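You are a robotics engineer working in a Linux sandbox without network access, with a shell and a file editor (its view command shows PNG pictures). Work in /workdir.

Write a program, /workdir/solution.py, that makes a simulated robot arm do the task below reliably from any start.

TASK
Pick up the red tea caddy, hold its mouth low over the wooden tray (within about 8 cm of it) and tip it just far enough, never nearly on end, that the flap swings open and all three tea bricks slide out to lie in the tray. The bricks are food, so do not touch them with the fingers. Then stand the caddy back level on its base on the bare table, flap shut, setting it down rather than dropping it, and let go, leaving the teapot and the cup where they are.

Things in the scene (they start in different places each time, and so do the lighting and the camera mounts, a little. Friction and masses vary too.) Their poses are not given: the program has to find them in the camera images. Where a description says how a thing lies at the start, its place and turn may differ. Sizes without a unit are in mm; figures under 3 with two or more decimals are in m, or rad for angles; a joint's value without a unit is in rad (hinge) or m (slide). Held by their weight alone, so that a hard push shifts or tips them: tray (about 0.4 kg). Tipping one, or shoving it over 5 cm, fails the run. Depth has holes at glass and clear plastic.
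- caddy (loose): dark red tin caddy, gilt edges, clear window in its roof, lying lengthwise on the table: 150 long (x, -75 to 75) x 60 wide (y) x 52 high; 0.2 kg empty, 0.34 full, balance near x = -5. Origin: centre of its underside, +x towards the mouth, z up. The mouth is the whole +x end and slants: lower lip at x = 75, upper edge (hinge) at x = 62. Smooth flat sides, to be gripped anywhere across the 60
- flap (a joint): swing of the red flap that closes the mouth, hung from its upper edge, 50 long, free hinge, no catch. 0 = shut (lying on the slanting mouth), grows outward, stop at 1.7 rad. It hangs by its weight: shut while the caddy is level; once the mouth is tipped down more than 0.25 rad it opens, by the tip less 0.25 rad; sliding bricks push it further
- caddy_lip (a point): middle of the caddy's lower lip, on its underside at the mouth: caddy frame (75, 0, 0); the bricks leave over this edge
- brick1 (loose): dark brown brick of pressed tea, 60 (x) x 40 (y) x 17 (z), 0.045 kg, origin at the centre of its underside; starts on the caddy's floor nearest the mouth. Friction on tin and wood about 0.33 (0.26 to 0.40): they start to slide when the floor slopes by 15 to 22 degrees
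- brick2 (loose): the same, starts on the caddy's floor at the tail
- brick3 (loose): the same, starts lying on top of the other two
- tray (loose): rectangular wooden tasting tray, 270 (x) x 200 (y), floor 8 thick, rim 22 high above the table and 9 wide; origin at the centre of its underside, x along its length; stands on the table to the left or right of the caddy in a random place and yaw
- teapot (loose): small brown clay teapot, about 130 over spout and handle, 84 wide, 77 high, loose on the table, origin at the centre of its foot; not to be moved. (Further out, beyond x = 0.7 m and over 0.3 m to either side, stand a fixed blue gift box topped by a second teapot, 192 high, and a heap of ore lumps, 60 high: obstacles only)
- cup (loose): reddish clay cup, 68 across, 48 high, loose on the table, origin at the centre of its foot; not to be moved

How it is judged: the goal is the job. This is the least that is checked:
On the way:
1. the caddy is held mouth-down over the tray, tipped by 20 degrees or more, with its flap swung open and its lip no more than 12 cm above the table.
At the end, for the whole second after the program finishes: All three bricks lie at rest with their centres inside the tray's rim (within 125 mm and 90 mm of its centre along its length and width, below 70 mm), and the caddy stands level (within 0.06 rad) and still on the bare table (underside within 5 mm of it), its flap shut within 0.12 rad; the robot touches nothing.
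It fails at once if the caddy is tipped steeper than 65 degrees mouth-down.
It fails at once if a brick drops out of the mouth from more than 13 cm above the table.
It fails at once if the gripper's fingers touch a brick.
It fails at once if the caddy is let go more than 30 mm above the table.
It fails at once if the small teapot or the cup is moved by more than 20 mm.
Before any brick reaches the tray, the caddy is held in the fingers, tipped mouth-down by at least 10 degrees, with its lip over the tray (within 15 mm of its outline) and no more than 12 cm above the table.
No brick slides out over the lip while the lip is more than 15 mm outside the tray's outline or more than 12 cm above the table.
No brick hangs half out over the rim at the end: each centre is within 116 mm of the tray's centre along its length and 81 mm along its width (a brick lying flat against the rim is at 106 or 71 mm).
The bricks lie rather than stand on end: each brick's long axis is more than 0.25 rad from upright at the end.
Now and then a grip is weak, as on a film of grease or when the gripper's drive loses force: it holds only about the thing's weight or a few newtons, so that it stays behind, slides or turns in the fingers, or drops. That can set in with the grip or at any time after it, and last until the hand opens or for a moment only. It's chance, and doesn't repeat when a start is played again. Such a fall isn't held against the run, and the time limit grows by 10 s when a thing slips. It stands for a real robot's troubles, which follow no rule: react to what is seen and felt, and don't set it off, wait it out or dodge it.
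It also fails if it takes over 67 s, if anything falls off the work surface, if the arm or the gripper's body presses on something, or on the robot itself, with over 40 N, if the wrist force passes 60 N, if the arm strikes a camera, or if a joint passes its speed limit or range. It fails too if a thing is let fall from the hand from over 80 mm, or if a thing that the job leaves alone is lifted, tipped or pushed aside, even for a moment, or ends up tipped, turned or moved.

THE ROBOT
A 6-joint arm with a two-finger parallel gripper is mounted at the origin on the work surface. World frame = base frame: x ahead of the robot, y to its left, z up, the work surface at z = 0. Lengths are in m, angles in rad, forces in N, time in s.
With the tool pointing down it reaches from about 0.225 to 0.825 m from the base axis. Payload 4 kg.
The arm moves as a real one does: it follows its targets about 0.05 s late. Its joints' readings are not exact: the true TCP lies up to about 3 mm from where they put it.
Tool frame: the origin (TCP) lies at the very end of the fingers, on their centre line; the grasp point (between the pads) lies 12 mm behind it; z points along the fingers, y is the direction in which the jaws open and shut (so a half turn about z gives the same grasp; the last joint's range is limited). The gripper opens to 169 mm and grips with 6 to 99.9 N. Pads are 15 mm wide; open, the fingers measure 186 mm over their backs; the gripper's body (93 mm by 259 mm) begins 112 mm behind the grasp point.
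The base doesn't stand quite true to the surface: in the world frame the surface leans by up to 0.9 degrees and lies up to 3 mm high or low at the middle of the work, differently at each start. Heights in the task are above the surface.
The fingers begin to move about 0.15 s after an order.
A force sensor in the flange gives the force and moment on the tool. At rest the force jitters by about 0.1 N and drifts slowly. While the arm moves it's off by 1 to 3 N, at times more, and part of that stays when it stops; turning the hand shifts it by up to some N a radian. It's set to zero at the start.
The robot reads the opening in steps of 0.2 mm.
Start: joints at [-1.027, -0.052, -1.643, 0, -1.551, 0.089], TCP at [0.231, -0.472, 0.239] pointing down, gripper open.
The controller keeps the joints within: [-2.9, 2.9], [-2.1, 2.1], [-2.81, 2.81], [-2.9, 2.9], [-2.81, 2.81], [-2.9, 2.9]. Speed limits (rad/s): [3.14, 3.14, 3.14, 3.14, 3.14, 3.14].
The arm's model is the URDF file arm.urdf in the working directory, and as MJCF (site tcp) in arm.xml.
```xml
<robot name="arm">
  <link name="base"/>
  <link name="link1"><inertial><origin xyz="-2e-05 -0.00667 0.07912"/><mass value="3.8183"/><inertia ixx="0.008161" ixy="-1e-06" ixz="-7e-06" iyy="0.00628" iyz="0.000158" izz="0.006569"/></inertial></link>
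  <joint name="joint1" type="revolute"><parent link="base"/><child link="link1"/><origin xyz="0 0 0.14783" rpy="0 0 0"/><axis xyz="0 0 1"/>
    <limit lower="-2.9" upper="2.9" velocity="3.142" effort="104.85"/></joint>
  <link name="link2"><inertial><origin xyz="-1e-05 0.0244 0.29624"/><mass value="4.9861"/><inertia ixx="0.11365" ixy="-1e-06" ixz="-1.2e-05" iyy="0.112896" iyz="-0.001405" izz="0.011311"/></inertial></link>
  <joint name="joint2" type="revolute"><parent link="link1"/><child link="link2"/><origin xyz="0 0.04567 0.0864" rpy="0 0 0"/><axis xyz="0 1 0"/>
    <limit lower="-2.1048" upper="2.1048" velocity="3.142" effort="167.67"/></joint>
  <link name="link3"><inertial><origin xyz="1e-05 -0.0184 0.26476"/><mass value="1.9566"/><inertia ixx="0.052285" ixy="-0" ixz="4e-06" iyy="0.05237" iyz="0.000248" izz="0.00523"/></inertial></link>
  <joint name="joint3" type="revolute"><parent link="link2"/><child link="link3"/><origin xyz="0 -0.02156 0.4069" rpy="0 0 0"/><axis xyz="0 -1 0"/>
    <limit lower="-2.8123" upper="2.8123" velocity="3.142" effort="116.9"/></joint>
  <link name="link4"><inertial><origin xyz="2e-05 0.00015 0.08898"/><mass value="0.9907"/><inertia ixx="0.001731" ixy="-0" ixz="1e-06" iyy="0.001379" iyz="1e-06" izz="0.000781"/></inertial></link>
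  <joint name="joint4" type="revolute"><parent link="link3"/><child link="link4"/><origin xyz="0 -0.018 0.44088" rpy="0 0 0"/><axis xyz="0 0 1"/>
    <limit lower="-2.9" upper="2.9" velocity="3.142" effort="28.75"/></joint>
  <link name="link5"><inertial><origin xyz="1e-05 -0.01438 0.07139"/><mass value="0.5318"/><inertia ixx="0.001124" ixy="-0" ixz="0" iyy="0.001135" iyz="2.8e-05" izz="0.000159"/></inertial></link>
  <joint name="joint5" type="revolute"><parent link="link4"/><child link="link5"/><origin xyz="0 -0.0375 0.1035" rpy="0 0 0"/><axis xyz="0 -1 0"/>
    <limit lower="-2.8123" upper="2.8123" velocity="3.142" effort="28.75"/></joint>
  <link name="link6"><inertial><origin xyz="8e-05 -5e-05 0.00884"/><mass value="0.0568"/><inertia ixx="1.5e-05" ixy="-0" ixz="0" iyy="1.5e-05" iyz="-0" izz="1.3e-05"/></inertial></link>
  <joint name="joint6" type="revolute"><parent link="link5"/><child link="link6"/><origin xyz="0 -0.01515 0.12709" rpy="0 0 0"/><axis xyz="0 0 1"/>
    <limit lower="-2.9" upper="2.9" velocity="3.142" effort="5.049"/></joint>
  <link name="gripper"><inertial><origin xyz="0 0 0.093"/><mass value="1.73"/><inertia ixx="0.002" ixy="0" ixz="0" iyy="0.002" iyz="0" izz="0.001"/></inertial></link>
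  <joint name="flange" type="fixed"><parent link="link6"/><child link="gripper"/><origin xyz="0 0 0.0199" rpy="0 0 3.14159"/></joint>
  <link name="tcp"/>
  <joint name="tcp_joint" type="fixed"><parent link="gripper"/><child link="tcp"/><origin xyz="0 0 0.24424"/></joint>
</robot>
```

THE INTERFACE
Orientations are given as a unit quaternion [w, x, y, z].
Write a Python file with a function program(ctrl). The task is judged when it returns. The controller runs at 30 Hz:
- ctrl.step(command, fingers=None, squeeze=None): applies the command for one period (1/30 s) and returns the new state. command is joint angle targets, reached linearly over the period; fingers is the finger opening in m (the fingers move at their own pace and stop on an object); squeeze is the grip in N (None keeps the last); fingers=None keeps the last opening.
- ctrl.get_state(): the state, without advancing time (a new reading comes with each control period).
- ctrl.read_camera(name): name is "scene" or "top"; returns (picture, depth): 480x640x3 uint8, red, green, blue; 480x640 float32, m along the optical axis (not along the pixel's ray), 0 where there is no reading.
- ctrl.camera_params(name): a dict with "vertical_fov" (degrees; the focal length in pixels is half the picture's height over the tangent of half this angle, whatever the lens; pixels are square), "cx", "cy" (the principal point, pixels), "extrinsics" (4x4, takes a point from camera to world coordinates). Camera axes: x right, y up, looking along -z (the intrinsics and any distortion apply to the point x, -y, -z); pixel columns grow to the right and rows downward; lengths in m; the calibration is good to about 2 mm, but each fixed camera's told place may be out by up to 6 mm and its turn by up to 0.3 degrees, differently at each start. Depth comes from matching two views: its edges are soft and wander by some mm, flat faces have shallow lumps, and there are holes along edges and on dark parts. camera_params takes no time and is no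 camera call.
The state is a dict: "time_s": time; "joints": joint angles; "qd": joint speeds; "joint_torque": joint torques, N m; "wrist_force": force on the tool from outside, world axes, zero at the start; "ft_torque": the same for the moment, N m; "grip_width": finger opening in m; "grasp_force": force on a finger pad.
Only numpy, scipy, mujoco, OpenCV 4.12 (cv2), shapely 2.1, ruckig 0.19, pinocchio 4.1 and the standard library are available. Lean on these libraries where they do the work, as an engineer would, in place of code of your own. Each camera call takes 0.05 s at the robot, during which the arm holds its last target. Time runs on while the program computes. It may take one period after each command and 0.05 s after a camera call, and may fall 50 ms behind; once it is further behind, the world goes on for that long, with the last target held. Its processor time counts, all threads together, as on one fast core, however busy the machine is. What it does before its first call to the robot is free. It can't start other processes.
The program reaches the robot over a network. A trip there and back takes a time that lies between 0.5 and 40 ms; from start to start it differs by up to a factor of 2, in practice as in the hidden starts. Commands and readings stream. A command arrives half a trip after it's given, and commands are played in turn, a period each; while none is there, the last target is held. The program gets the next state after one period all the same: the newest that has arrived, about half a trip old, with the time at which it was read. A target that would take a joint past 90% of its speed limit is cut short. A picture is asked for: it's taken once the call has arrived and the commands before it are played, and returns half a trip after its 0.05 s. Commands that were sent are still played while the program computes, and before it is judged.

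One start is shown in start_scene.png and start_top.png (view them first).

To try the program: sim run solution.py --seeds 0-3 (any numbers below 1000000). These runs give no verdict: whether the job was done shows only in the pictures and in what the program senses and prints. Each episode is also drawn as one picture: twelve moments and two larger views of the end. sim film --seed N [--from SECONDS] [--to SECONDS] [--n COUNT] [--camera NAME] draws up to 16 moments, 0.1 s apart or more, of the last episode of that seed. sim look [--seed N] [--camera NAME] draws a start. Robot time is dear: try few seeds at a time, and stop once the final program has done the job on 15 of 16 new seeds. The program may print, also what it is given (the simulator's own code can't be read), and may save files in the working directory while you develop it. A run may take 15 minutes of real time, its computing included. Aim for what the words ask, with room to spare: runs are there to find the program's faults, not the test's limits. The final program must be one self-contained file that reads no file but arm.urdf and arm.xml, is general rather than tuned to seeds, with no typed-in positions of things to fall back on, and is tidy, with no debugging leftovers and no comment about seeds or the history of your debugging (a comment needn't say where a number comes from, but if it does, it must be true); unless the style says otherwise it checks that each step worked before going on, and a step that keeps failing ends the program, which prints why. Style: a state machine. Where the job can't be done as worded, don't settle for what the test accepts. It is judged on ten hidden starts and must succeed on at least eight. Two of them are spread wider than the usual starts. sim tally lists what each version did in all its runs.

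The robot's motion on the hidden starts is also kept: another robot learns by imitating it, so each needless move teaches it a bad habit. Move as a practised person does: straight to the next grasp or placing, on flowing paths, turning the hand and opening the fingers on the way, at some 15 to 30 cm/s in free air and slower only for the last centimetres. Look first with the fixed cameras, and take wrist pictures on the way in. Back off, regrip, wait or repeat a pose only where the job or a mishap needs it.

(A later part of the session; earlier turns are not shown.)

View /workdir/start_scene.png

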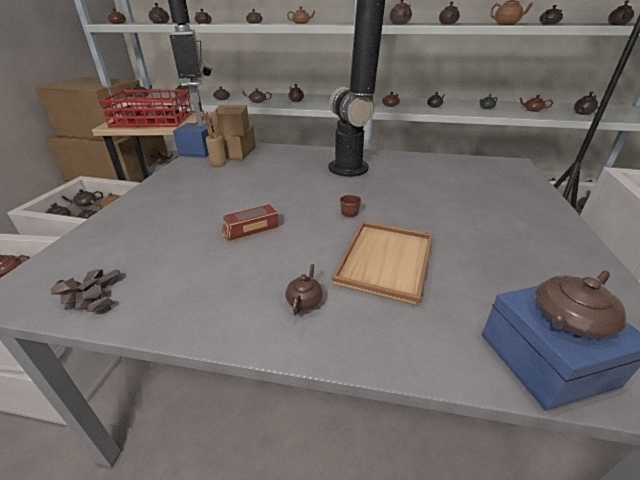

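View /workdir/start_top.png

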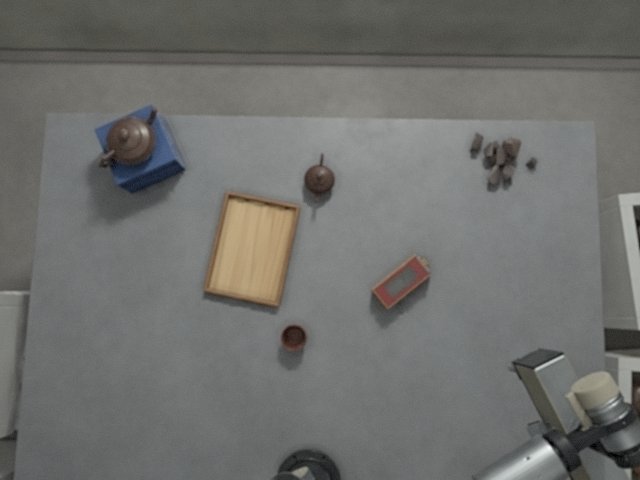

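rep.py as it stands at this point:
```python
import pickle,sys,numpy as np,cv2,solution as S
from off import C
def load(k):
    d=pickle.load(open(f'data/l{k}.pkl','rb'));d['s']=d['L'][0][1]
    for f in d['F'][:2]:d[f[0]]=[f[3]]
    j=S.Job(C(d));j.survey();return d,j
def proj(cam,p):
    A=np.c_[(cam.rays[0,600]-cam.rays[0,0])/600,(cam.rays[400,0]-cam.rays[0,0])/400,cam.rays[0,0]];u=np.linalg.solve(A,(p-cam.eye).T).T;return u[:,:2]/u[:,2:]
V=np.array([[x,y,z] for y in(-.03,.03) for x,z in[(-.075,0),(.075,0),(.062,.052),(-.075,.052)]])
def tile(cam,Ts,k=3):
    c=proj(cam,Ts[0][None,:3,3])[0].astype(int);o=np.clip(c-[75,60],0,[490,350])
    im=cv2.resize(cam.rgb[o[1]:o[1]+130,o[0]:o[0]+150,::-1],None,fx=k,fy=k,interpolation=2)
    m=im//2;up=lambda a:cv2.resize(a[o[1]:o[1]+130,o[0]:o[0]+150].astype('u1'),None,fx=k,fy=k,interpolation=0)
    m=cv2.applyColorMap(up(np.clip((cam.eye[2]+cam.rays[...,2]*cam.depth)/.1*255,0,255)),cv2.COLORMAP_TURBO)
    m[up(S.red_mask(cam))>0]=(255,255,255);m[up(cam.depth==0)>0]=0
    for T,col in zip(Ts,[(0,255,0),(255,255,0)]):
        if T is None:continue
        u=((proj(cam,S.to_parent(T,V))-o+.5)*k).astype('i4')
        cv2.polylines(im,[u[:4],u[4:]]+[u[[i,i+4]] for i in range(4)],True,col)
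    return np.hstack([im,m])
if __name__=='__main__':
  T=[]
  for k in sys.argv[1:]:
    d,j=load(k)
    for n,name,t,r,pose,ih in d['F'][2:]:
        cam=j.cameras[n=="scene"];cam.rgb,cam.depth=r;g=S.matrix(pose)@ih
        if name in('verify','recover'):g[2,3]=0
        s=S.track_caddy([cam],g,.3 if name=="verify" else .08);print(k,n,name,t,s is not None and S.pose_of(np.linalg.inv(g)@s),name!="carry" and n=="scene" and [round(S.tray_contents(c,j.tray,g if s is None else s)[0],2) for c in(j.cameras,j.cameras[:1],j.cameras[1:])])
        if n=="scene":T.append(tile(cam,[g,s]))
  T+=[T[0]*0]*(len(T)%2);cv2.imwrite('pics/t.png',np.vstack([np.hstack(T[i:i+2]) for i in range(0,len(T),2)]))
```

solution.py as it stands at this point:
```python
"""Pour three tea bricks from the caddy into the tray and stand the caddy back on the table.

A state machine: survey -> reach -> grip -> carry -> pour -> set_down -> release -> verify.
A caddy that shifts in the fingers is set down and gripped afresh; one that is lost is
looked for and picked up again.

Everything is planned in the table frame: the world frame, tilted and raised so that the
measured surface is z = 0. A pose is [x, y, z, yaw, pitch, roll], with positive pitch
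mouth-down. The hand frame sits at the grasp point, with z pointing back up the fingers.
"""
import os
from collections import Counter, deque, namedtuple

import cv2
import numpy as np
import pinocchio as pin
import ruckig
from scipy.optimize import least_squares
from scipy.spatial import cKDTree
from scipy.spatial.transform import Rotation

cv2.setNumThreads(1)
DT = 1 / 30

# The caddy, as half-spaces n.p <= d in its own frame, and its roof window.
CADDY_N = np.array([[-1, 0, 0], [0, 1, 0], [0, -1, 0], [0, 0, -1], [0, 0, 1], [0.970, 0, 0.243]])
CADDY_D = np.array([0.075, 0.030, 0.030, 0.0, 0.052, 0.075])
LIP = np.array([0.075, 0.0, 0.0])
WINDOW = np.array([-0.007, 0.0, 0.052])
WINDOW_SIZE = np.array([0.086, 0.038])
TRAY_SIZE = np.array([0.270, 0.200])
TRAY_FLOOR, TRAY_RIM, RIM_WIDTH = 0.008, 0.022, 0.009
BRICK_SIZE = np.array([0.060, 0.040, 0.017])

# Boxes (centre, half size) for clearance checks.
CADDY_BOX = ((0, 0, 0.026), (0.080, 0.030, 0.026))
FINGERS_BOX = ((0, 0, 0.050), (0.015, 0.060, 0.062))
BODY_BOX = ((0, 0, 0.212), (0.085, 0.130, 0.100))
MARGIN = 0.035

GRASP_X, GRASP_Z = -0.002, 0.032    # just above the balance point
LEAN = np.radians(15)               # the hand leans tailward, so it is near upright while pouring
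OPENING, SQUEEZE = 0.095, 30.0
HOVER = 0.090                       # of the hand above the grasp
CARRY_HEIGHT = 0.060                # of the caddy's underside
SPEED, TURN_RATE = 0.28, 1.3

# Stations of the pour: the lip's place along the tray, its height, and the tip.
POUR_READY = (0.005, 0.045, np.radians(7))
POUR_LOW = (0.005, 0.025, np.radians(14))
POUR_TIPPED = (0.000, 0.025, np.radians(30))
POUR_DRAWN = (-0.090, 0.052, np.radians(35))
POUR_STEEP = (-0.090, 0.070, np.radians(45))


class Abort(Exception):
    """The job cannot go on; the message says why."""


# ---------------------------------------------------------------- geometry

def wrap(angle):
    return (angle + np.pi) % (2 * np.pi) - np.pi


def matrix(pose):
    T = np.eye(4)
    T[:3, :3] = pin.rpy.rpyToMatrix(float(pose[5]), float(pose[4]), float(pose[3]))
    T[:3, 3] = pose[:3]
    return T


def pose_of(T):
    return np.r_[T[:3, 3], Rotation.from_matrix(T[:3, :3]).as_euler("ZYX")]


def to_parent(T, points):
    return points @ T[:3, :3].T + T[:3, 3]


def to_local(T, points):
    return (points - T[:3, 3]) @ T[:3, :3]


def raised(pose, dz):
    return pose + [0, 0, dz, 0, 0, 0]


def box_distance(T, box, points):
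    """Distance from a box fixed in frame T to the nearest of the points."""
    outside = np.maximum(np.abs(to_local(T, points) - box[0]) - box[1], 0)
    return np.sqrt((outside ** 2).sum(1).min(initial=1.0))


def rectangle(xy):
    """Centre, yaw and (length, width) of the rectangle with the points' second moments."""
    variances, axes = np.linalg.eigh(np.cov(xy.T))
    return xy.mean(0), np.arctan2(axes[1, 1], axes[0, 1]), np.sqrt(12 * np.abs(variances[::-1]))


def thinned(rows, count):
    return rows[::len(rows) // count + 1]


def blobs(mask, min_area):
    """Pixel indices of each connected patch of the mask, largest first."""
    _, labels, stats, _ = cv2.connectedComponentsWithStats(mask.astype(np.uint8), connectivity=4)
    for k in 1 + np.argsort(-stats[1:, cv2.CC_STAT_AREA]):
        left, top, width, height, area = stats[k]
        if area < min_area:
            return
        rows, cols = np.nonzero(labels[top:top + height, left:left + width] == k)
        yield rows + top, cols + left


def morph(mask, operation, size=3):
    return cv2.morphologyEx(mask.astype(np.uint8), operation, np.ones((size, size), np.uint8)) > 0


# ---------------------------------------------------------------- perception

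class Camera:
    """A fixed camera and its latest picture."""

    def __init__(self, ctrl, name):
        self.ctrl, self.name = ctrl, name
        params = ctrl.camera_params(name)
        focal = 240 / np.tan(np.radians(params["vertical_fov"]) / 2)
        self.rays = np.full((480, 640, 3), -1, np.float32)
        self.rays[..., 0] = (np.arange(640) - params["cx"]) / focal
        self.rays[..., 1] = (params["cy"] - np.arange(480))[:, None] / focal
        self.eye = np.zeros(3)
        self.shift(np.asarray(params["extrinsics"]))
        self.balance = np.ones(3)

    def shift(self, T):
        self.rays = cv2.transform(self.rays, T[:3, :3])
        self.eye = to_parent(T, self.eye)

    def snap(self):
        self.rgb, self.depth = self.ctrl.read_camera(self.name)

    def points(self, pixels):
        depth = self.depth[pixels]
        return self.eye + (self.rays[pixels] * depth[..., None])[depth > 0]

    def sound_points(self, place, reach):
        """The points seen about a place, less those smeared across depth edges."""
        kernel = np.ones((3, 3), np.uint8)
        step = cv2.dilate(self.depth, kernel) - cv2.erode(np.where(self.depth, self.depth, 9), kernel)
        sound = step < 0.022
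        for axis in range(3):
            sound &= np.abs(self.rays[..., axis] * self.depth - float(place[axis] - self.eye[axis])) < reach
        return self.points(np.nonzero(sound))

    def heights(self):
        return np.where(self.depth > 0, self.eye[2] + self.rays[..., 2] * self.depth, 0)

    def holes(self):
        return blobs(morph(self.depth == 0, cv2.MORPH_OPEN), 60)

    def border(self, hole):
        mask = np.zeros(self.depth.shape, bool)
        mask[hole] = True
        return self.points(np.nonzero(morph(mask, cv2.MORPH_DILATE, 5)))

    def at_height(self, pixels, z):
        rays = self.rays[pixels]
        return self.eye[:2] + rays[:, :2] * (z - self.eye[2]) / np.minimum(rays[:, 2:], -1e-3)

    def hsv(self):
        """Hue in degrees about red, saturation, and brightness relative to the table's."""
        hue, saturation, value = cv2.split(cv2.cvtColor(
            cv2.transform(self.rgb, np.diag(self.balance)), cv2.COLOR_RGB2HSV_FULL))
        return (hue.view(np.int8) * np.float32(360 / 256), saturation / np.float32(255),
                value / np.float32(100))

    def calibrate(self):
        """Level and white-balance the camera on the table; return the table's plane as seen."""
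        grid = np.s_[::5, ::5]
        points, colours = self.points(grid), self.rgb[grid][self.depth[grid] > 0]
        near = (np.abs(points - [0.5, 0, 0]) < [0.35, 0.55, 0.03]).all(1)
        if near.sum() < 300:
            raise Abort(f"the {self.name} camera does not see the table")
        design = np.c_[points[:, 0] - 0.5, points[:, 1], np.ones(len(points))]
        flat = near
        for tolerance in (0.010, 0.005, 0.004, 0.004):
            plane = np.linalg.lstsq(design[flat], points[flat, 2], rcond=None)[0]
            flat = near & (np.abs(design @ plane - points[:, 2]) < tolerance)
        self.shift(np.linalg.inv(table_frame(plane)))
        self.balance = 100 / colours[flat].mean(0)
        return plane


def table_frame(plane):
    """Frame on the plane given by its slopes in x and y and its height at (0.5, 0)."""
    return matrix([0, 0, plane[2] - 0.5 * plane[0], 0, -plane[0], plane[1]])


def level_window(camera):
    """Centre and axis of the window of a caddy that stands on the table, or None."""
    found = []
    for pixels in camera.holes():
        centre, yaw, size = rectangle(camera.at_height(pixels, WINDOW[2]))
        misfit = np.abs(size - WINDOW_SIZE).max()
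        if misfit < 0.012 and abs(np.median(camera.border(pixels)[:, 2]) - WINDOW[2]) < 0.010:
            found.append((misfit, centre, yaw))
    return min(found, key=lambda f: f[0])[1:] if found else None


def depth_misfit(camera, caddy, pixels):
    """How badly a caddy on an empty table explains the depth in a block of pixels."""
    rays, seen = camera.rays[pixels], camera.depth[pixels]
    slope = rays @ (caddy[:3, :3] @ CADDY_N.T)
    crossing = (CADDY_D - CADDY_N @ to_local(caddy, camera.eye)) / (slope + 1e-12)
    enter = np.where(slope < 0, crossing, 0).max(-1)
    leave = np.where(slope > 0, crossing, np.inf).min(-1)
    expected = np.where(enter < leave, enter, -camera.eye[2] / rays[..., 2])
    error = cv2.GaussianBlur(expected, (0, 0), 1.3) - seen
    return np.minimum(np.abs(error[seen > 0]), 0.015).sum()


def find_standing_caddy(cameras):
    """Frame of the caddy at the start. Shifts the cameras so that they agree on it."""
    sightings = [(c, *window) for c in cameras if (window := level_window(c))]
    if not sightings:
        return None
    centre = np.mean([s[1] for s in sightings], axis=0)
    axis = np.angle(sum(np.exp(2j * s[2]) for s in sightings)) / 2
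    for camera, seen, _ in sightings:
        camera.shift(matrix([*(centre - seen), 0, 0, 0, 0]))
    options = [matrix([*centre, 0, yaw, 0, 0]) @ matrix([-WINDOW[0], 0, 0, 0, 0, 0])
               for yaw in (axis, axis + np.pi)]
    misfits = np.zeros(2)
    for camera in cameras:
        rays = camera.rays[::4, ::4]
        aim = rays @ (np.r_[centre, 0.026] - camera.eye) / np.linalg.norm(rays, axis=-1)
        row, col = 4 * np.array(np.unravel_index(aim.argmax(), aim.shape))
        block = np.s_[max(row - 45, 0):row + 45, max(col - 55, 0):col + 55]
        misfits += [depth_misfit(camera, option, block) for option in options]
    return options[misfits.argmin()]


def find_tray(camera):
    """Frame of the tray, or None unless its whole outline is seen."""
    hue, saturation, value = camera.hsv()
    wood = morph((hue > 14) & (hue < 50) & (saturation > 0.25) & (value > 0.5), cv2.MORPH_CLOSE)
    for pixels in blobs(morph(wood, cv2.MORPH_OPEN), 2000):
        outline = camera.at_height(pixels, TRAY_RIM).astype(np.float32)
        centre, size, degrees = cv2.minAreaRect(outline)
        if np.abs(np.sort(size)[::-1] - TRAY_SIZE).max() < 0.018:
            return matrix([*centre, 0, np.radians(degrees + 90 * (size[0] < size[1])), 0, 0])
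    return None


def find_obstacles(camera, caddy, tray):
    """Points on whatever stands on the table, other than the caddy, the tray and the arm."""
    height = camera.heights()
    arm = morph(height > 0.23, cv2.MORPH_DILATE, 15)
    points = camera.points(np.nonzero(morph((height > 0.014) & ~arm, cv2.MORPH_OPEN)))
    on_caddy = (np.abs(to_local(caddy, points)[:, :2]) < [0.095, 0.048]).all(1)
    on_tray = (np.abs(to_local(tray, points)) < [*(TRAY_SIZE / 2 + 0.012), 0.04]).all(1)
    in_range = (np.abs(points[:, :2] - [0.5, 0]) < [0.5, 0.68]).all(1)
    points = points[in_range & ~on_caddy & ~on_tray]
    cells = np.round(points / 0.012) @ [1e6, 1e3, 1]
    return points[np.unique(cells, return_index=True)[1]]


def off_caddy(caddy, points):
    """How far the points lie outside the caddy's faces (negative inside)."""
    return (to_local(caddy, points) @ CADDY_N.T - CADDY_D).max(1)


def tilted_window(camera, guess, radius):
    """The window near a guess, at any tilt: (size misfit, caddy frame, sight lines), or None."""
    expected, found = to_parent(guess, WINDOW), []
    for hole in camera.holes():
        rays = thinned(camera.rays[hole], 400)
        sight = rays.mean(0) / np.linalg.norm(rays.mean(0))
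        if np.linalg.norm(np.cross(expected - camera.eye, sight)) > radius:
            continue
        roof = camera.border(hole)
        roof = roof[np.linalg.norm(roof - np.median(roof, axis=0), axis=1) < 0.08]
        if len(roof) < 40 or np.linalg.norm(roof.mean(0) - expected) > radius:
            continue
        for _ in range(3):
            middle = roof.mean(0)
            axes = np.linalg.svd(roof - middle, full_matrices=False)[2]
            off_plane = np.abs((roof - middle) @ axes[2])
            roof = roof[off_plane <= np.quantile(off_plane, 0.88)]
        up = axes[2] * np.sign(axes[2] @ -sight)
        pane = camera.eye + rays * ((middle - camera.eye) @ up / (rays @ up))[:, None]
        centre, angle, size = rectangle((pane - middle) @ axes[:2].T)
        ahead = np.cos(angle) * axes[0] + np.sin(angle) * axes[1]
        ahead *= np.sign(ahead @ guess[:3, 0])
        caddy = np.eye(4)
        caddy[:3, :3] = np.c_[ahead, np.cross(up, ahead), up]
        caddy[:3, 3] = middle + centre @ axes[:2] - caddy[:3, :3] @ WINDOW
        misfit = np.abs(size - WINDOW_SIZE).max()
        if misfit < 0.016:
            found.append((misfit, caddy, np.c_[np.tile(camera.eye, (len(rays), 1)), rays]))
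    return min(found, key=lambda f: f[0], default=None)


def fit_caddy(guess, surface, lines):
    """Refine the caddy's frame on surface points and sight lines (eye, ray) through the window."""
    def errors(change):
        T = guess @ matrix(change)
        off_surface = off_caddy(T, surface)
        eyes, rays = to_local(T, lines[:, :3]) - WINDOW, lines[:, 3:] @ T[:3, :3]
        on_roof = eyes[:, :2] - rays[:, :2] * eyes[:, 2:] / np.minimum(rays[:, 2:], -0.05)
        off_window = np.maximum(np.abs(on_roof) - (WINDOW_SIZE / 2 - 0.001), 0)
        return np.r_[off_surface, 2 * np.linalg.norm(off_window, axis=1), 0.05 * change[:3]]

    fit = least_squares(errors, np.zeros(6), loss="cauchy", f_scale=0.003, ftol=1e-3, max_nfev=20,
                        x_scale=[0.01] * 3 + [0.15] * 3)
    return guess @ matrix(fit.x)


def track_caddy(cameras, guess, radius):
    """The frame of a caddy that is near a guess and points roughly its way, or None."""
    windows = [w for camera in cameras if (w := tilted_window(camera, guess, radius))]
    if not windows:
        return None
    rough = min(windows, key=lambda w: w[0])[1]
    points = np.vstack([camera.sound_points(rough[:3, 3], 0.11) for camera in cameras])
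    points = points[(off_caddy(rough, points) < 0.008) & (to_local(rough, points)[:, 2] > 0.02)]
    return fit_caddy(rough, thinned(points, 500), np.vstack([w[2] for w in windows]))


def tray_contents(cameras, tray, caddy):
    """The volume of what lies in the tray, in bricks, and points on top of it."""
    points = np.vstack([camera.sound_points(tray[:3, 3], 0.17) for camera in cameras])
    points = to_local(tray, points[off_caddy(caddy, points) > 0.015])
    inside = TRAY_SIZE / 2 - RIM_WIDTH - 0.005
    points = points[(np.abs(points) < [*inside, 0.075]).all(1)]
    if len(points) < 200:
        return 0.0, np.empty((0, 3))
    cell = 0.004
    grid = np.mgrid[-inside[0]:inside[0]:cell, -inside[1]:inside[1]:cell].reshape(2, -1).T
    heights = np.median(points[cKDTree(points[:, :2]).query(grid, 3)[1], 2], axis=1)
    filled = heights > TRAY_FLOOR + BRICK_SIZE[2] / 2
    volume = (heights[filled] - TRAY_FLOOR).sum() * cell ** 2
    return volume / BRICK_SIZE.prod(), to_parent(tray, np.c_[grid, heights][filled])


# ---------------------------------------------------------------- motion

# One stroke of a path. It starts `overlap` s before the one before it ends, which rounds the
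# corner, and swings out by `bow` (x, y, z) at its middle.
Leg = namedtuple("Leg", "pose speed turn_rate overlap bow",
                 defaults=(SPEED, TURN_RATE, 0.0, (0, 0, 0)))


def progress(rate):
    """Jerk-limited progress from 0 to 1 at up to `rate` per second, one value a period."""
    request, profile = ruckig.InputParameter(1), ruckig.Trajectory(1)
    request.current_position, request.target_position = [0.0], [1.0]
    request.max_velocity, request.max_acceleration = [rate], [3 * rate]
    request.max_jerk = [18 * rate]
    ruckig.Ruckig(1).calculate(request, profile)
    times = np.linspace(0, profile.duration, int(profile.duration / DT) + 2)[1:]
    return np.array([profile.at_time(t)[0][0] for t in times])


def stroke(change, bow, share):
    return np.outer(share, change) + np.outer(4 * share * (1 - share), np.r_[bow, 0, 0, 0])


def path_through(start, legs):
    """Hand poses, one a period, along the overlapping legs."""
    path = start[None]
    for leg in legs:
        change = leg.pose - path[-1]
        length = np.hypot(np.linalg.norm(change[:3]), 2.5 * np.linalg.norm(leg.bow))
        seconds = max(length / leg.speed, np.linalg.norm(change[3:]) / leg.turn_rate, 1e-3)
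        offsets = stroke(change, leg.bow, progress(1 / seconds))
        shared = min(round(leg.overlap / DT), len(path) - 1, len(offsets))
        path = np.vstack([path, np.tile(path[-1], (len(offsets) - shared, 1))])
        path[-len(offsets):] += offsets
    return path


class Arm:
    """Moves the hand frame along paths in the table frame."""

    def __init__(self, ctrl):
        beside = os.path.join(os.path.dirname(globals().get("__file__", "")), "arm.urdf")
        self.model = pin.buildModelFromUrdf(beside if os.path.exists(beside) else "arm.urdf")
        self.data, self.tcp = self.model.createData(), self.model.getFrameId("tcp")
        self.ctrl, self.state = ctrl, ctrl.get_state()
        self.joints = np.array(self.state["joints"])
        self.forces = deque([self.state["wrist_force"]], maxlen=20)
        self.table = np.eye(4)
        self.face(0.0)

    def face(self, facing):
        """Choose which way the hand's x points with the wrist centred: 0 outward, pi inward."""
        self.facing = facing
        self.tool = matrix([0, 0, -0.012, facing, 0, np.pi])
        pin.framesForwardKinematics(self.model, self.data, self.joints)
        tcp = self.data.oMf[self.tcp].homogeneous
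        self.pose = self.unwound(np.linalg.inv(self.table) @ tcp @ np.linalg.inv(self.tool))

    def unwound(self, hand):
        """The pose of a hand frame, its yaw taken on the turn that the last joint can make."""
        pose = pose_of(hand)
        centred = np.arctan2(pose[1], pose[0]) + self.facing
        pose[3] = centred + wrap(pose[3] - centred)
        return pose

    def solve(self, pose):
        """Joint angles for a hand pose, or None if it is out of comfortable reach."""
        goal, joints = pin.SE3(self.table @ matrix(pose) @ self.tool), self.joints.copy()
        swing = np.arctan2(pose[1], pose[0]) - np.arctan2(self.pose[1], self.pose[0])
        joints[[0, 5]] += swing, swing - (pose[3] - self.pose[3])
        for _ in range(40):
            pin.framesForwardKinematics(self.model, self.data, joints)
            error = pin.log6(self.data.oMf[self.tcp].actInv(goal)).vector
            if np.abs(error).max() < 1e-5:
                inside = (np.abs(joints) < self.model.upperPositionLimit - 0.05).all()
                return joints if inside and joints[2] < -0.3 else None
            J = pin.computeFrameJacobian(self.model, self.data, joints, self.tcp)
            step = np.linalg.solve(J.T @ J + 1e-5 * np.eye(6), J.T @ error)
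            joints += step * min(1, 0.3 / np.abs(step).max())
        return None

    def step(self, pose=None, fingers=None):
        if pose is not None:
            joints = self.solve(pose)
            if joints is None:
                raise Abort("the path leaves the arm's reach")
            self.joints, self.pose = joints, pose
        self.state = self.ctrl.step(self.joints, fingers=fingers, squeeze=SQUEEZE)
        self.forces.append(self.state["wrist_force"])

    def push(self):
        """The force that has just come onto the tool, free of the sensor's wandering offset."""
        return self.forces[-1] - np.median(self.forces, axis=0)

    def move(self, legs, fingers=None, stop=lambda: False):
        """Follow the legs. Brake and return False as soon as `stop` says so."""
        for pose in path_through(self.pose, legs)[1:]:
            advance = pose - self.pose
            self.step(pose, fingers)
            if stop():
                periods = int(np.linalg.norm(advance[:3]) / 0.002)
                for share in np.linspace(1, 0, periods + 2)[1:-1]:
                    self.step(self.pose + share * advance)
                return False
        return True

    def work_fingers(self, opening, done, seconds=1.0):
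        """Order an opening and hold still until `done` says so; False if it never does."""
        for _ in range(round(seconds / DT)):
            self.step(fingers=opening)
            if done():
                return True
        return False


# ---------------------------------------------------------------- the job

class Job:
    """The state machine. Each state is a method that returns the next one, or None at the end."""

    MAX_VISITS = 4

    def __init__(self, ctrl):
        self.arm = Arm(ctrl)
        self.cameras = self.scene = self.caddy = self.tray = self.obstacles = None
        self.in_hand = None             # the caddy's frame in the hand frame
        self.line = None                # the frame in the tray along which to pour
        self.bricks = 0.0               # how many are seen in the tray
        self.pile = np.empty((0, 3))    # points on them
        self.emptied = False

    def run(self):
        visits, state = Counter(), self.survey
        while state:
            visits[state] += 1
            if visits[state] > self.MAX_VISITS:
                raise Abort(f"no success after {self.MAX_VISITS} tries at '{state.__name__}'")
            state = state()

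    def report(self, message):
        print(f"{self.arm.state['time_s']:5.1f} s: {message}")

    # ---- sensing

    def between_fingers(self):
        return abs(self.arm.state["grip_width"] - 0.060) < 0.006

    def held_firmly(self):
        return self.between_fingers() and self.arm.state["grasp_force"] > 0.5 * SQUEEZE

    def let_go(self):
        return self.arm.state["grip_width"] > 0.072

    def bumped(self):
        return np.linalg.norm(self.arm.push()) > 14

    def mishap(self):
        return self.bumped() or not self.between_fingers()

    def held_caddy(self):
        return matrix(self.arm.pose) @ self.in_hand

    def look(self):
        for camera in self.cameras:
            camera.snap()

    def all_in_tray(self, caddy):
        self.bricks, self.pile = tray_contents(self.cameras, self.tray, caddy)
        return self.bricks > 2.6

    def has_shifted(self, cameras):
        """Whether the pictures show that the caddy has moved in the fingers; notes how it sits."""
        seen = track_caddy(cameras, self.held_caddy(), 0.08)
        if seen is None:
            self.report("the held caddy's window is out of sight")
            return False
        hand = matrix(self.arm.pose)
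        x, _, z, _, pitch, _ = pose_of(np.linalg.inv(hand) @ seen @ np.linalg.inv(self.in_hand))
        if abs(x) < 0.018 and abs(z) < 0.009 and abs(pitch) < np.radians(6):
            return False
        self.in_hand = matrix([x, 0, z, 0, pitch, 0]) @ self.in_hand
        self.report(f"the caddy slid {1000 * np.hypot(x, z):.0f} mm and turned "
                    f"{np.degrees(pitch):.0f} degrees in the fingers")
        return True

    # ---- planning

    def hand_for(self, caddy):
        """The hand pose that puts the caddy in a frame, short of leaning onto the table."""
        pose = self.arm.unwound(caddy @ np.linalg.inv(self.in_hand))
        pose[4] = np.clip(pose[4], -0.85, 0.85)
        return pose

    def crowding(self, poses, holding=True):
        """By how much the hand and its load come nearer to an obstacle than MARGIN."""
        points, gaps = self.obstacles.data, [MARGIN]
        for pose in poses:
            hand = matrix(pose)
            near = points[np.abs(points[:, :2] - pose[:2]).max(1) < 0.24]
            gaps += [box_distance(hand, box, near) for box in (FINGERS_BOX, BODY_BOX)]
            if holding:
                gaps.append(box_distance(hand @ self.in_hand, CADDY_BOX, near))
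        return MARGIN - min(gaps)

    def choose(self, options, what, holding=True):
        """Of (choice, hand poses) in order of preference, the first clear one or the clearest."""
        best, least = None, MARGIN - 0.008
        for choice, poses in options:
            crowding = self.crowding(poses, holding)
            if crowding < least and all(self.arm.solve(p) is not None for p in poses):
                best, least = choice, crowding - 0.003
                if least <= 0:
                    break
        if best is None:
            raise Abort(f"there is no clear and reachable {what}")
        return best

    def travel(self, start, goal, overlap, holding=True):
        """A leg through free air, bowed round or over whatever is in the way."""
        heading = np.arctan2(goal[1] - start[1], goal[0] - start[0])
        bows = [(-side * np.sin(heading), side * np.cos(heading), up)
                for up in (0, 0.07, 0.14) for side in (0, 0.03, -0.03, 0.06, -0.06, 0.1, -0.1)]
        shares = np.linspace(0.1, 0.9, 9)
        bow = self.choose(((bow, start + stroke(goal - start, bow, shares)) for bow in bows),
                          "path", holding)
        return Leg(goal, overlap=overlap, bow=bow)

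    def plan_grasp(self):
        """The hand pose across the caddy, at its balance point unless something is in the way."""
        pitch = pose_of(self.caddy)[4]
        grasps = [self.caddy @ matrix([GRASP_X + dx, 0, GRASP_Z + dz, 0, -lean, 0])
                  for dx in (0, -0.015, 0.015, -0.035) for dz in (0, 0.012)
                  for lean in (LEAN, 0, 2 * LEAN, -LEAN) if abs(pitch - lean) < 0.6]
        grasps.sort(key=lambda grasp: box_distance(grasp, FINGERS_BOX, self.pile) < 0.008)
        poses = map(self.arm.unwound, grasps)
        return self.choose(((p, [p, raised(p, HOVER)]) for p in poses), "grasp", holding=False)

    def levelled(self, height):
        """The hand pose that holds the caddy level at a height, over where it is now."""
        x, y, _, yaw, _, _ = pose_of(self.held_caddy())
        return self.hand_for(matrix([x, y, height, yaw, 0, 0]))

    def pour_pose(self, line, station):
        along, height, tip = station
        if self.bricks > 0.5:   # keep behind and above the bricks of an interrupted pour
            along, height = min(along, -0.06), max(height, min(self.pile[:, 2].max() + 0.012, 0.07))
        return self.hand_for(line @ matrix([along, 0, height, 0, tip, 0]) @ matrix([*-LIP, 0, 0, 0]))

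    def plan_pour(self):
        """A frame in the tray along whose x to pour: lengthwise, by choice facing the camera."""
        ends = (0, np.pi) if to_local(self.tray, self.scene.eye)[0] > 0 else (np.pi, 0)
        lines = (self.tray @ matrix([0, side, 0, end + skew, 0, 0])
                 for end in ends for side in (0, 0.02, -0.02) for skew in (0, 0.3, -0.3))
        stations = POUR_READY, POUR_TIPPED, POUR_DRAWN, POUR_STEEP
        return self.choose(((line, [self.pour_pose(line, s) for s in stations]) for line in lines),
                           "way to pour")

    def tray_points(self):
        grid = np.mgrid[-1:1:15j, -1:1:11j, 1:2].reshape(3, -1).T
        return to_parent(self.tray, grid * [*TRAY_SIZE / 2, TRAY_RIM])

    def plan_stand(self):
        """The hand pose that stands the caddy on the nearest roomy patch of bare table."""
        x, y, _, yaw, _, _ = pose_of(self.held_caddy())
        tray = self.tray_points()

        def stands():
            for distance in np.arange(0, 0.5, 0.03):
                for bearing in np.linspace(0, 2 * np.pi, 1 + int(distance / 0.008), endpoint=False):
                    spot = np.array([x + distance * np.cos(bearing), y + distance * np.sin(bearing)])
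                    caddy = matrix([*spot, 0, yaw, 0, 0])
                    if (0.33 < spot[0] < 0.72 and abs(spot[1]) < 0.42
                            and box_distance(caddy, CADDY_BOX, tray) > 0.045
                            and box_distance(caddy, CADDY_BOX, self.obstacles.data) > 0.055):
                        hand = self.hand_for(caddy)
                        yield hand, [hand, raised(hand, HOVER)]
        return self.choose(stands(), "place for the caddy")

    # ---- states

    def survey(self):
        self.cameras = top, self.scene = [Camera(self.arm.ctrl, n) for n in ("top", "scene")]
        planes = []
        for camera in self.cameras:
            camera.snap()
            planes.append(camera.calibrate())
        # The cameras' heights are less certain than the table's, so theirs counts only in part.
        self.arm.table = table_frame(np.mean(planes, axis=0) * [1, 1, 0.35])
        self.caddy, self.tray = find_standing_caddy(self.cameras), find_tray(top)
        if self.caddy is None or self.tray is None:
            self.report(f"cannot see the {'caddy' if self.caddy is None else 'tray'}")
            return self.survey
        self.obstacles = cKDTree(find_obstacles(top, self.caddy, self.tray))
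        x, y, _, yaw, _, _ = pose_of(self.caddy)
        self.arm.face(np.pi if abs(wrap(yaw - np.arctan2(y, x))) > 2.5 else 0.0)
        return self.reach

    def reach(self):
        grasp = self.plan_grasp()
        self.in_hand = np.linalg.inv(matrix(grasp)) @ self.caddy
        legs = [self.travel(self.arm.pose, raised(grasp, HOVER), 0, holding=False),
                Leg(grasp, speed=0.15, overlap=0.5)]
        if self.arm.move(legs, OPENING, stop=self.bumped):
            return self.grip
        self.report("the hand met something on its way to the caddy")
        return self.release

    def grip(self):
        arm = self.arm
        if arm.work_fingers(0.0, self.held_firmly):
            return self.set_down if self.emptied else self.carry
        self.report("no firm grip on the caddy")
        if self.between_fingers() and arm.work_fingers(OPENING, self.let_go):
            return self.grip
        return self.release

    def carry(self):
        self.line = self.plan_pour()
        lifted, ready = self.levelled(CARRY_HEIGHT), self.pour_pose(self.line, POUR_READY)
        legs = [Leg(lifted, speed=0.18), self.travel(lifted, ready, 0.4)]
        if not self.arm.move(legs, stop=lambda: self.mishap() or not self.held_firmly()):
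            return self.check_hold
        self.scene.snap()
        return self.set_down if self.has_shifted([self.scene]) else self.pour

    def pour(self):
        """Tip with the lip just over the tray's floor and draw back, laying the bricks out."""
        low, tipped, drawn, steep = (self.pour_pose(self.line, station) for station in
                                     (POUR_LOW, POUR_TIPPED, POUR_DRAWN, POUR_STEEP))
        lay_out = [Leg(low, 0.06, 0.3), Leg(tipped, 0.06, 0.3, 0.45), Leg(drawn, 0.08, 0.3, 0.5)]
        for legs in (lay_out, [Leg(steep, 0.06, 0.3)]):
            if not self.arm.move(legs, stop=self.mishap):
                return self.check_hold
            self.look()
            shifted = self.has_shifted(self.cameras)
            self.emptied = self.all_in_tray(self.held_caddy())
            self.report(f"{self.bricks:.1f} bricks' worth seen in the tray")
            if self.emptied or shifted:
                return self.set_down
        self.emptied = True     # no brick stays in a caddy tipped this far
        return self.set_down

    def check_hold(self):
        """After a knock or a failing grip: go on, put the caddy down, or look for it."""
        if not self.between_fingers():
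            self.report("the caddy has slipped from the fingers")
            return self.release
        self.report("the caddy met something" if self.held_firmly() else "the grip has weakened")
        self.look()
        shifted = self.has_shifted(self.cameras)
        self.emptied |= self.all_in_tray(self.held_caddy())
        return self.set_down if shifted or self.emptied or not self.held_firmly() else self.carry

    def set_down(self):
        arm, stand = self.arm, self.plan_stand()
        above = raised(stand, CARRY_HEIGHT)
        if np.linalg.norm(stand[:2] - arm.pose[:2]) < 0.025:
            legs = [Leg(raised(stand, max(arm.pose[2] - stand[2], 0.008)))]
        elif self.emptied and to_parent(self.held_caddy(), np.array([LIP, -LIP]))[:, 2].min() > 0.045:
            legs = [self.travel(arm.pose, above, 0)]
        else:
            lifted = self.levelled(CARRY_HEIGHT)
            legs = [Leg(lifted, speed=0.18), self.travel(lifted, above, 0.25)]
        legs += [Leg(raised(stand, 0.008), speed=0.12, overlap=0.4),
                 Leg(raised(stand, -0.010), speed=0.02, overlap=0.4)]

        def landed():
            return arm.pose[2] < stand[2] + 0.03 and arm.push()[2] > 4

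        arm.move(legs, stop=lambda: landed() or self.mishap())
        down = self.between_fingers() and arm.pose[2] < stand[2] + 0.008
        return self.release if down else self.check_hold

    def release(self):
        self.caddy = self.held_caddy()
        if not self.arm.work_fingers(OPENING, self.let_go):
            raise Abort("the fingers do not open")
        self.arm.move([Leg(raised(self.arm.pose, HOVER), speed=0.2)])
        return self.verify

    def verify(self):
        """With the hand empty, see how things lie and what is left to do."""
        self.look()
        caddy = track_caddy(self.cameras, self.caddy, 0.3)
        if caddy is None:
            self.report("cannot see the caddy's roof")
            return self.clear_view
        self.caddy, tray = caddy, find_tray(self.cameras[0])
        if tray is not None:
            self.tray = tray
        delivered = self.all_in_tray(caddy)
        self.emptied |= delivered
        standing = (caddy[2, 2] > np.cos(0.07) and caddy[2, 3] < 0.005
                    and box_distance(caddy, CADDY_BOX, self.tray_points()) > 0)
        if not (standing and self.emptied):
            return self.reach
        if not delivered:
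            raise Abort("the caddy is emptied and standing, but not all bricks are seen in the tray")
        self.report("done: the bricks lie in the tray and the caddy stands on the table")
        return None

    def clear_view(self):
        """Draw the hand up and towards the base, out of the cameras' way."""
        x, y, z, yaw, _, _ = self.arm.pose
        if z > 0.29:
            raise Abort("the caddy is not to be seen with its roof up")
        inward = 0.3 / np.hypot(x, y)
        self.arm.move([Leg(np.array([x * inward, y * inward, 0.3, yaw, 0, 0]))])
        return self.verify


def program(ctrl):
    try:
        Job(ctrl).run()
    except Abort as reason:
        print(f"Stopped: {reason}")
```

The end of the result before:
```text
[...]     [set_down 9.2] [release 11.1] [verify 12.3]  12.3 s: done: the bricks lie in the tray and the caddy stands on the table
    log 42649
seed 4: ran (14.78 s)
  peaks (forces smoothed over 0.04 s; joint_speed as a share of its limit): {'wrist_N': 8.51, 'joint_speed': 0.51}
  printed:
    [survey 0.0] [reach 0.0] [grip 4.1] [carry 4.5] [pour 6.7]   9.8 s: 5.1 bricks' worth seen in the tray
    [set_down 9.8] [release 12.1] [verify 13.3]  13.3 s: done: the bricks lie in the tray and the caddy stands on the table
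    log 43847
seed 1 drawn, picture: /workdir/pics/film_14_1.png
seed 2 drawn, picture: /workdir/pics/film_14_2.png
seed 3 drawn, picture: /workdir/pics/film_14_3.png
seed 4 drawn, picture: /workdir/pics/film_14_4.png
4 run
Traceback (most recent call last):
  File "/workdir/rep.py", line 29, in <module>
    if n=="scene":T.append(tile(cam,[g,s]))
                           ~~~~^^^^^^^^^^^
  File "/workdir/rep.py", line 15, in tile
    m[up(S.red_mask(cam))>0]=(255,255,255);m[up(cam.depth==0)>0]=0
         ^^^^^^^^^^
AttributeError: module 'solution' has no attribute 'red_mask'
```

```bash
cd /workdir; sed -i 's/m\[up(S.red_mask(cam))>0\]=(255,255,255);//; s/if n=="scene":T.append/if name!="carry":T.append/; s/,k=3)/,k=2)/; s/T+=\[T\[0\]\*0\]\*(len(T)%2)/T+=[T[0]*0]*(len(T)%2)/' rep.py; python rep.py 44213 44275 42649;  python rep.py 43173 43847
```

View /workdir/pics/t.png

```text
44213 scene carry 6.65 [ 0.003  0.002  0.002  0.006 -0.016  0.026] False
44213 scene pour 9.9417 [ 0.007  0.002  0.002 -0.026 -0.004  0.   ] [np.float64(0.38), np.float64(0.01), np.float64(3.71)]
44213 top verify 13.5333 [-0.219  0.002  0.023  0.659 -0.944  0.234] False
44213 scene verify 13.5333 [ 0.005  0.002 -0.001  0.015 -0.001  0.037] [np.float64(3.01), np.float64(2.99), np.float64(3.7)]
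44275 scene carry 6.55 [-0.012  0.008  0.003  0.021 -0.001  0.043] False
44275 top pour 9.6417 False False
44275 scene pour 9.6417 [-0.004  0.005  0.001  0.071  0.006  0.024] [np.float64(3.45), np.float64(10.99), np.float64(3.4)]
44275 top verify 13.2333 False False
44275 scene verify 13.2333 [-0.007  0.005 -0.     0.015  0.004 -0.013] [np.float64(2.89), np.float64(5.4), np.float64(3.04)]
42649 scene carry 6.0583 [-0.006 -0.001 -0.001 -0.01   0.008  0.002] False
42649 top pour 9.1583 False False
42649 scene pour 9.1583 [-0.004  0.    -0.003  0.004  0.008  0.016] [np.float64(3.25), np.float64(6.77), np.float64(3.19)]
42649 top verify 12.35 False False
42649 scene verify 12.35 [-0.004 -0.001  0.    -0.012  0.     0.018] [np.float64(3.03), np.float64(3.25), np.float64(3.06)]
43173 scene carry 7.1167 [ 0.003  0.004  0.001  0.014 -0.013  0.012] False
43173 top pour 10.2083 False False
43173 scene pour 10.2083 False [np.float64(4.84), 0.0, np.float64(4.84)]
43173 top verify 13.5917 [-0.04   0.041  0.021  0.05  -0.761 -1.022] False
43173 scene verify 13.5917 [ 0.004  0.003 -0.    -0.004 -0.001 -0.001] [np.float64(2.82), np.float64(2.88), np.float64(3.93)]
43847 scene carry 6.7167 [ 0.002 -0.001  0.004 -0.006  0.002 -0.   ] False
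43847 top pour 9.8167 False False
43847 scene pour 9.8167 [ 0.009 -0.     0.001  0.01   0.005 -0.012] [np.float64(3.78), np.float64(13.0), np.float64(3.75)]
43847 top verify 13.35 False False
43847 scene verify 13.35 [ 0.004 -0.002 -0.001  0.011  0.006 -0.009] [np.float64(3.01), np.float64(3.12), np.float64(3.85)]
```

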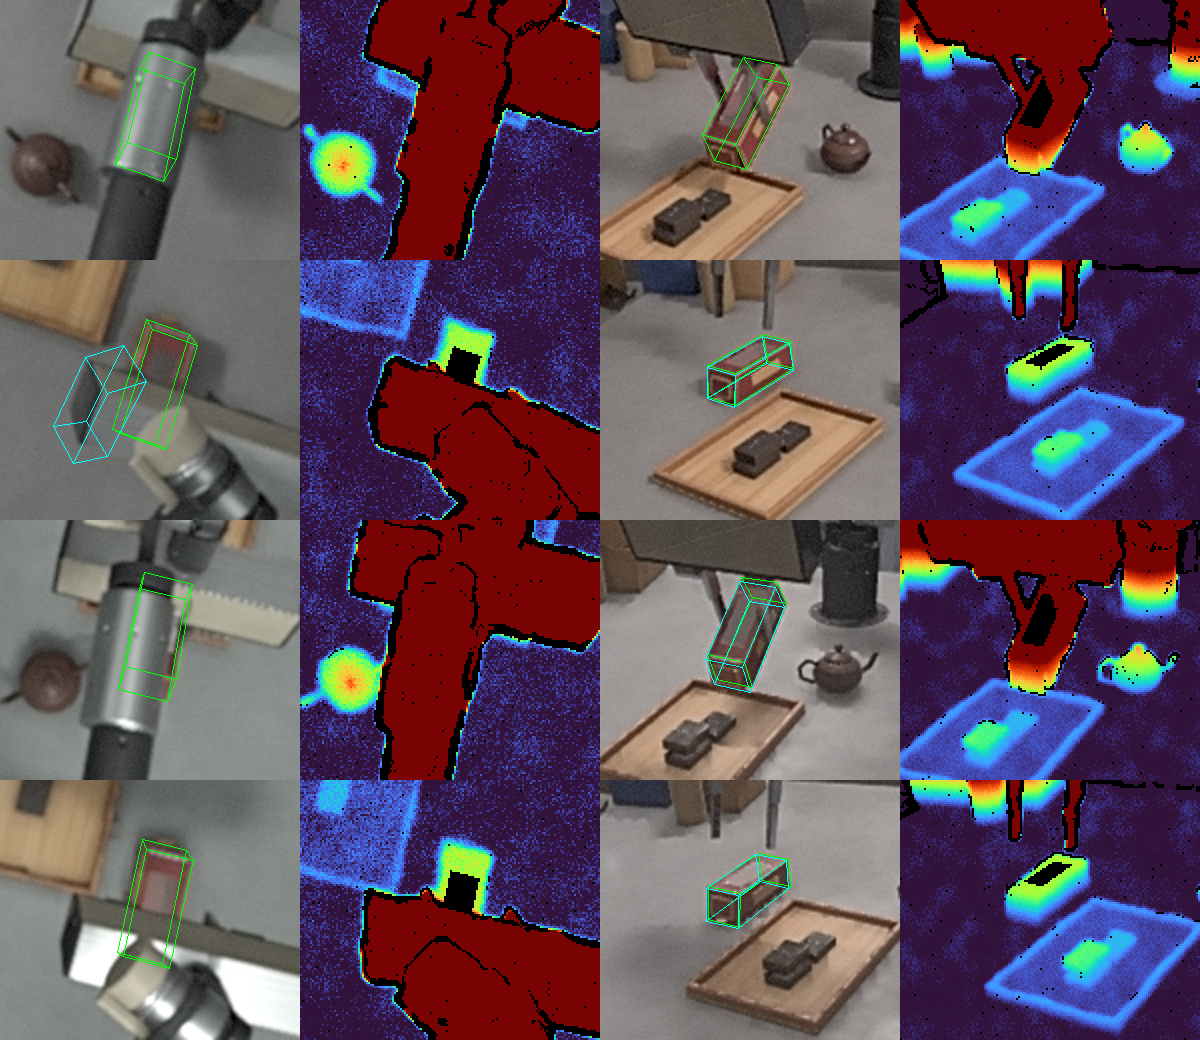

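```bash
cd /workdir; cat ed.py - > e2.py <<'E'
rep('''        self.rays = np.full((480, 640, 3), -1, np.float32)
        self.rays[..., 0] = (np.arange(640) - params["cx"]) / focal
        self.rays[..., 1] = (params["cy"] - np.arange(480))[:, None] / focal
''','''        self.to_ray = np.array([[1, 0, -params["cx"]], [0, -1, params["cy"]], [0, 0, -focal]]) / focal
''')
rep('''        self.rays = cv2.transform(self.rays, T[:3, :3])
''','''        self.to_ray = T[:3, :3] @ self.to_ray
        self.rays = cv2.transform(PIXELS, self.to_ray)
''')
rep("DT = 1 / 30\n","DT = 1 / 30\nPIXELS = np.dstack([*np.meshgrid(range(640), range(480)), np.ones((480, 640))]).astype(np.float32)\n")
rep('''    def heights(self)''','''    def project(self, points):
        """The pixels (rows, columns) on which points fall, and the points' depths."""
        u, v, depth = np.linalg.solve(self.to_ray, (points - self.eye).T)
        return (np.rint(v / depth).clip(0, 479).astype(int),
                np.rint(u / depth).clip(0, 639).astype(int)), depth

    def heights(self)''')
cut("        rays = camera.rays[::4, ::4]","        block =","        (row, col), _ = camera.project(np.r_[centre, 0.026])\n")
cut('def tilted_window','def fit_caddy','''def main_plane(points):
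    """Centre and axes (two in it, then its normal) of the plane that most of the points lie in."""
    a, b, c = points[np.random.default_rng(0).integers(len(points), size=(3, 80))]
    normals = np.cross(b - a, c - a) + 1e-12
    normals /= np.linalg.norm(normals, axis=1, keepdims=True)
    off_plane = np.minimum(np.abs(points @ normals.T - (a * normals).sum(1)), 0.006)
    points = points[off_plane[:, off_plane.sum(0).argmin()] < 0.006]
    return points.mean(0), np.linalg.svd(points - points.mean(0), full_matrices=False)[2]


def tilted_windows(camera, guess, radius):
    """For each window-sized hole near a guess: the caddy frame it implies, and its rays."""
    expected = to_parent(guess, WINDOW)
    for hole in camera.holes():
        rays = thinned(camera.rays[hole], 400)
        sight = rays.mean(0) / np.linalg.norm(rays.mean(0))
        if np.linalg.norm(np.cross(expected - camera.eye, sight)) > radius:
            continue
        roof = camera.border(hole)
        roof = roof[np.linalg.norm(roof - np.median(roof, axis=0), axis=1) < 0.08]
        if len(roof) < 40 or np.linalg.norm(roof.mean(0) - expected) > radius:
            continue
        middle, axes = main_plane(roof)
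        up = axes[2] * np.sign(axes[2] @ -sight)
        pane = camera.eye + rays * ((middle - camera.eye) @ up / (rays @ up))[:, None]
        centre, angle, size = rectangle((pane - middle) @ axes[:2].T)
        if (np.abs(size - WINDOW_SIZE) < [0.025, 0.016]).all():
            ahead = np.cos(angle) * axes[0] + np.sin(angle) * axes[1]
            ahead *= np.sign(ahead @ guess[:3, 0])
            caddy = np.eye(4)
            caddy[:3, :3] = np.c_[ahead, np.cross(up, ahead), up]
            caddy[:3, 3] = middle + centre @ axes[:2] - caddy[:3, :3] @ WINDOW
            yield caddy, rays


def support(camera, caddy):
    """How well (0 to 1) the picture shows this caddy's roof at its depth and its window as a hole."""
    offsets = np.mgrid[-0.062:0.062:22j, -0.025:0.025:5j, 0:1].reshape(3, -1).T
    pane = (np.abs(offsets[:, :2]) < WINDOW_SIZE / 2).all(1)
    pixels, depth = camera.project(to_parent(caddy, WINDOW + offsets))
    seen = camera.depth[pixels]
    return np.mean(seen[pane] == 0) * np.mean(np.abs(seen - depth)[~pane] < 0.012)


''')
rep("fit_caddy(guess, surface, lines):","fit_caddy(camera, guess, window_rays):")
rep('''on surface points and sight lines (eye, ray) through the window."""
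''','''on the points of its surface and the rays through its window."""
    points = camera.sound_points(guess[:3, 3], 0.11)
    near = (off_caddy(guess, points) < 0.008) & (to_local(guess, points)[:, 2] > 0.02)
    surface = thinned(points[near], 400)

''')
rep("eyes, rays = to_local(T, lines[:, :3]) - WINDOW, lines[:, 3:] @ T[:3, :3]","eye, rays = to_local(T, camera.eye) - WINDOW, window_rays @ T[:3, :3]")
rep("eyes[:, :2] - rays[:, :2] * eyes[:, 2:]","eye[:2] - rays[:, :2] * eye[2]")
cut("    windows = [w for","def tray_contents",'''    best, most = None, 0.35
    for camera in cameras:
        for rough, rays in tilted_windows(camera, guess, radius):
            caddy = fit_caddy(camera, rough, rays)
            score = sum(support(c, caddy) for c in cameras)
            if score > most:
                best, most = caddy, score
    return best


''')
cut("    points = to_local(tray, points[off","    inside = ",'''    on_flap = (np.abs(to_local(caddy, points) - FLAP_BOX[0]) < FLAP_BOX[1]).all(1)
    points = to_local(tray, points[(off_caddy(caddy, points) > 0.012) & ~on_flap])
''')
rep("FINGERS_BOX = (","FLAP_BOX = ((0.085, 0, 0.026), (0.025, 0.040, 0.040))\nFINGERS_BOX = (")
cut("    heights = np.median(points[cKD","    return volume",'''    gaps, nearest = cKDTree(points[:, :2]).query(grid, 3)
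    floor = np.median(points[points[:, 2] <= np.quantile(points[:, 2], 0.75), 2])
    heights = np.median(points[nearest, 2], axis=1) - floor + TRAY_FLOOR
    filled = (heights > TRAY_FLOOR + 0.6 * BRICK_SIZE[2]) & (gaps[:, 0] < cell)
    volume = (heights[filled] - TRAY_FLOOR).sum() * cell ** 2
''')
rep('''            self.look()
            shifted = self.has_shifted(self.cameras)
            self.emptied = self.all_in_tray(self.held_caddy())''','''            self.scene.snap()
            shifted = self.has_shifted([self.scene])
            self.emptied = self.all_in_tray([self.scene], self.held_caddy())''')
rep("def all_in_tray(self, caddy)","def all_in_tray(self, cameras, caddy)")
rep("tray_contents(self.cameras,","tray_contents(cameras,")
rep("|= self.all_in_tray(self.held","|= self.all_in_tray(self.cameras, self.held")
rep("self.all_in_tray(caddy)","self.all_in_tray(self.cameras, caddy)")
rep("step < 0.022","step < 0.018 * self.depth")
open('solution.py','w').write(s)
E
python e2.py; sed -i 's/\[round(S.tray_contents(c,j.tray,g if s is None else s)\[0\],2)/[round(float(S.tray_contents(c,j.tray,g if s is None or name=="pour" else s)[0]),2)/; s/print(k,n,name,t,/print(k,n,name,t,s is not None and round(S.support(cam,s),2),/' rep.py;  python rep.py 44213 44275 42649 43173 43847
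```

```text
44213 scene carry 6.65 0.76 [ 0.003  0.002  0.002  0.004 -0.016  0.031] False
44213 scene pour 9.9417 0.79 [ 0.007  0.001  0.002 -0.029 -0.009 -0.   ] [0.35, 0.01, 2.04]
44213 top verify 13.5333 0.44 [ 0.004  0.001 -0.002 -0.035 -0.011  0.033] False
44213 scene verify 13.5333 0.91 [ 0.005  0.001 -0.001  0.012 -0.002  0.034] [2.98, 2.97, 2.09]
44275 scene carry 6.55 0.84 [-0.012  0.009  0.003  0.023 -0.001  0.048] False
44275 top pour 9.6417 False False False
44275 scene pour 9.6417 0.82 [-0.005  0.005  0.001  0.05   0.005  0.018] [2.69, 2.35, 2.07]
44275 top verify 13.2333 False False False
44275 scene verify 13.2333 0.97 [-0.007  0.005 -0.     0.034  0.003 -0.014] [2.79, 3.04, 1.9]
42649 scene carry 6.0583 0.97 [-0.005 -0.001 -0.001 -0.01   0.005  0.004] False
42649 top pour 9.1583 False False False
42649 scene pour 9.1583 0.87 [-0.004 -0.    -0.003  0.012  0.013  0.007] [2.72, 2.63, 2.22]
42649 top verify 12.35 0.45 [-0.001 -0.001  0.001  0.019  0.027 -0.004] False
42649 scene verify 12.35 0.97 [-0.004 -0.001 -0.    -0.    -0.002  0.02 ] [3.1, 3.4, 2.09]
43173 scene carry 7.1167 0.66 [ 0.003  0.003  0.001  0.014 -0.007  0.002] False
43173 top pour 10.2083 False False False
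43173 scene pour 10.2083 0.51 [ 0.01   0.004  0.     0.026 -0.002 -0.008] [1.9, 0.0, 1.89]
43173 top verify 13.5917 False False False
43173 scene verify 13.5917 0.76 [ 0.004  0.002 -0.    -0.006 -0.002 -0.008] [2.81, 2.95, 1.89]
43847 scene carry 6.7167 0.64 [ 0.002 -0.001  0.004 -0.008  0.011 -0.004] False
43847 top pour 9.8167 False False False
43847 scene pour 9.8167 0.51 [ 0.008 -0.     0.001  0.013  0.001 -0.01 ] [2.03, 0.18, 1.98]
43847 top verify 13.35 False False False
43847 scene verify 13.35 0.82 [ 0.004 -0.002 -0.001  0.01   0.001 -0.027] [3.1, 3.25, 2.05]
```

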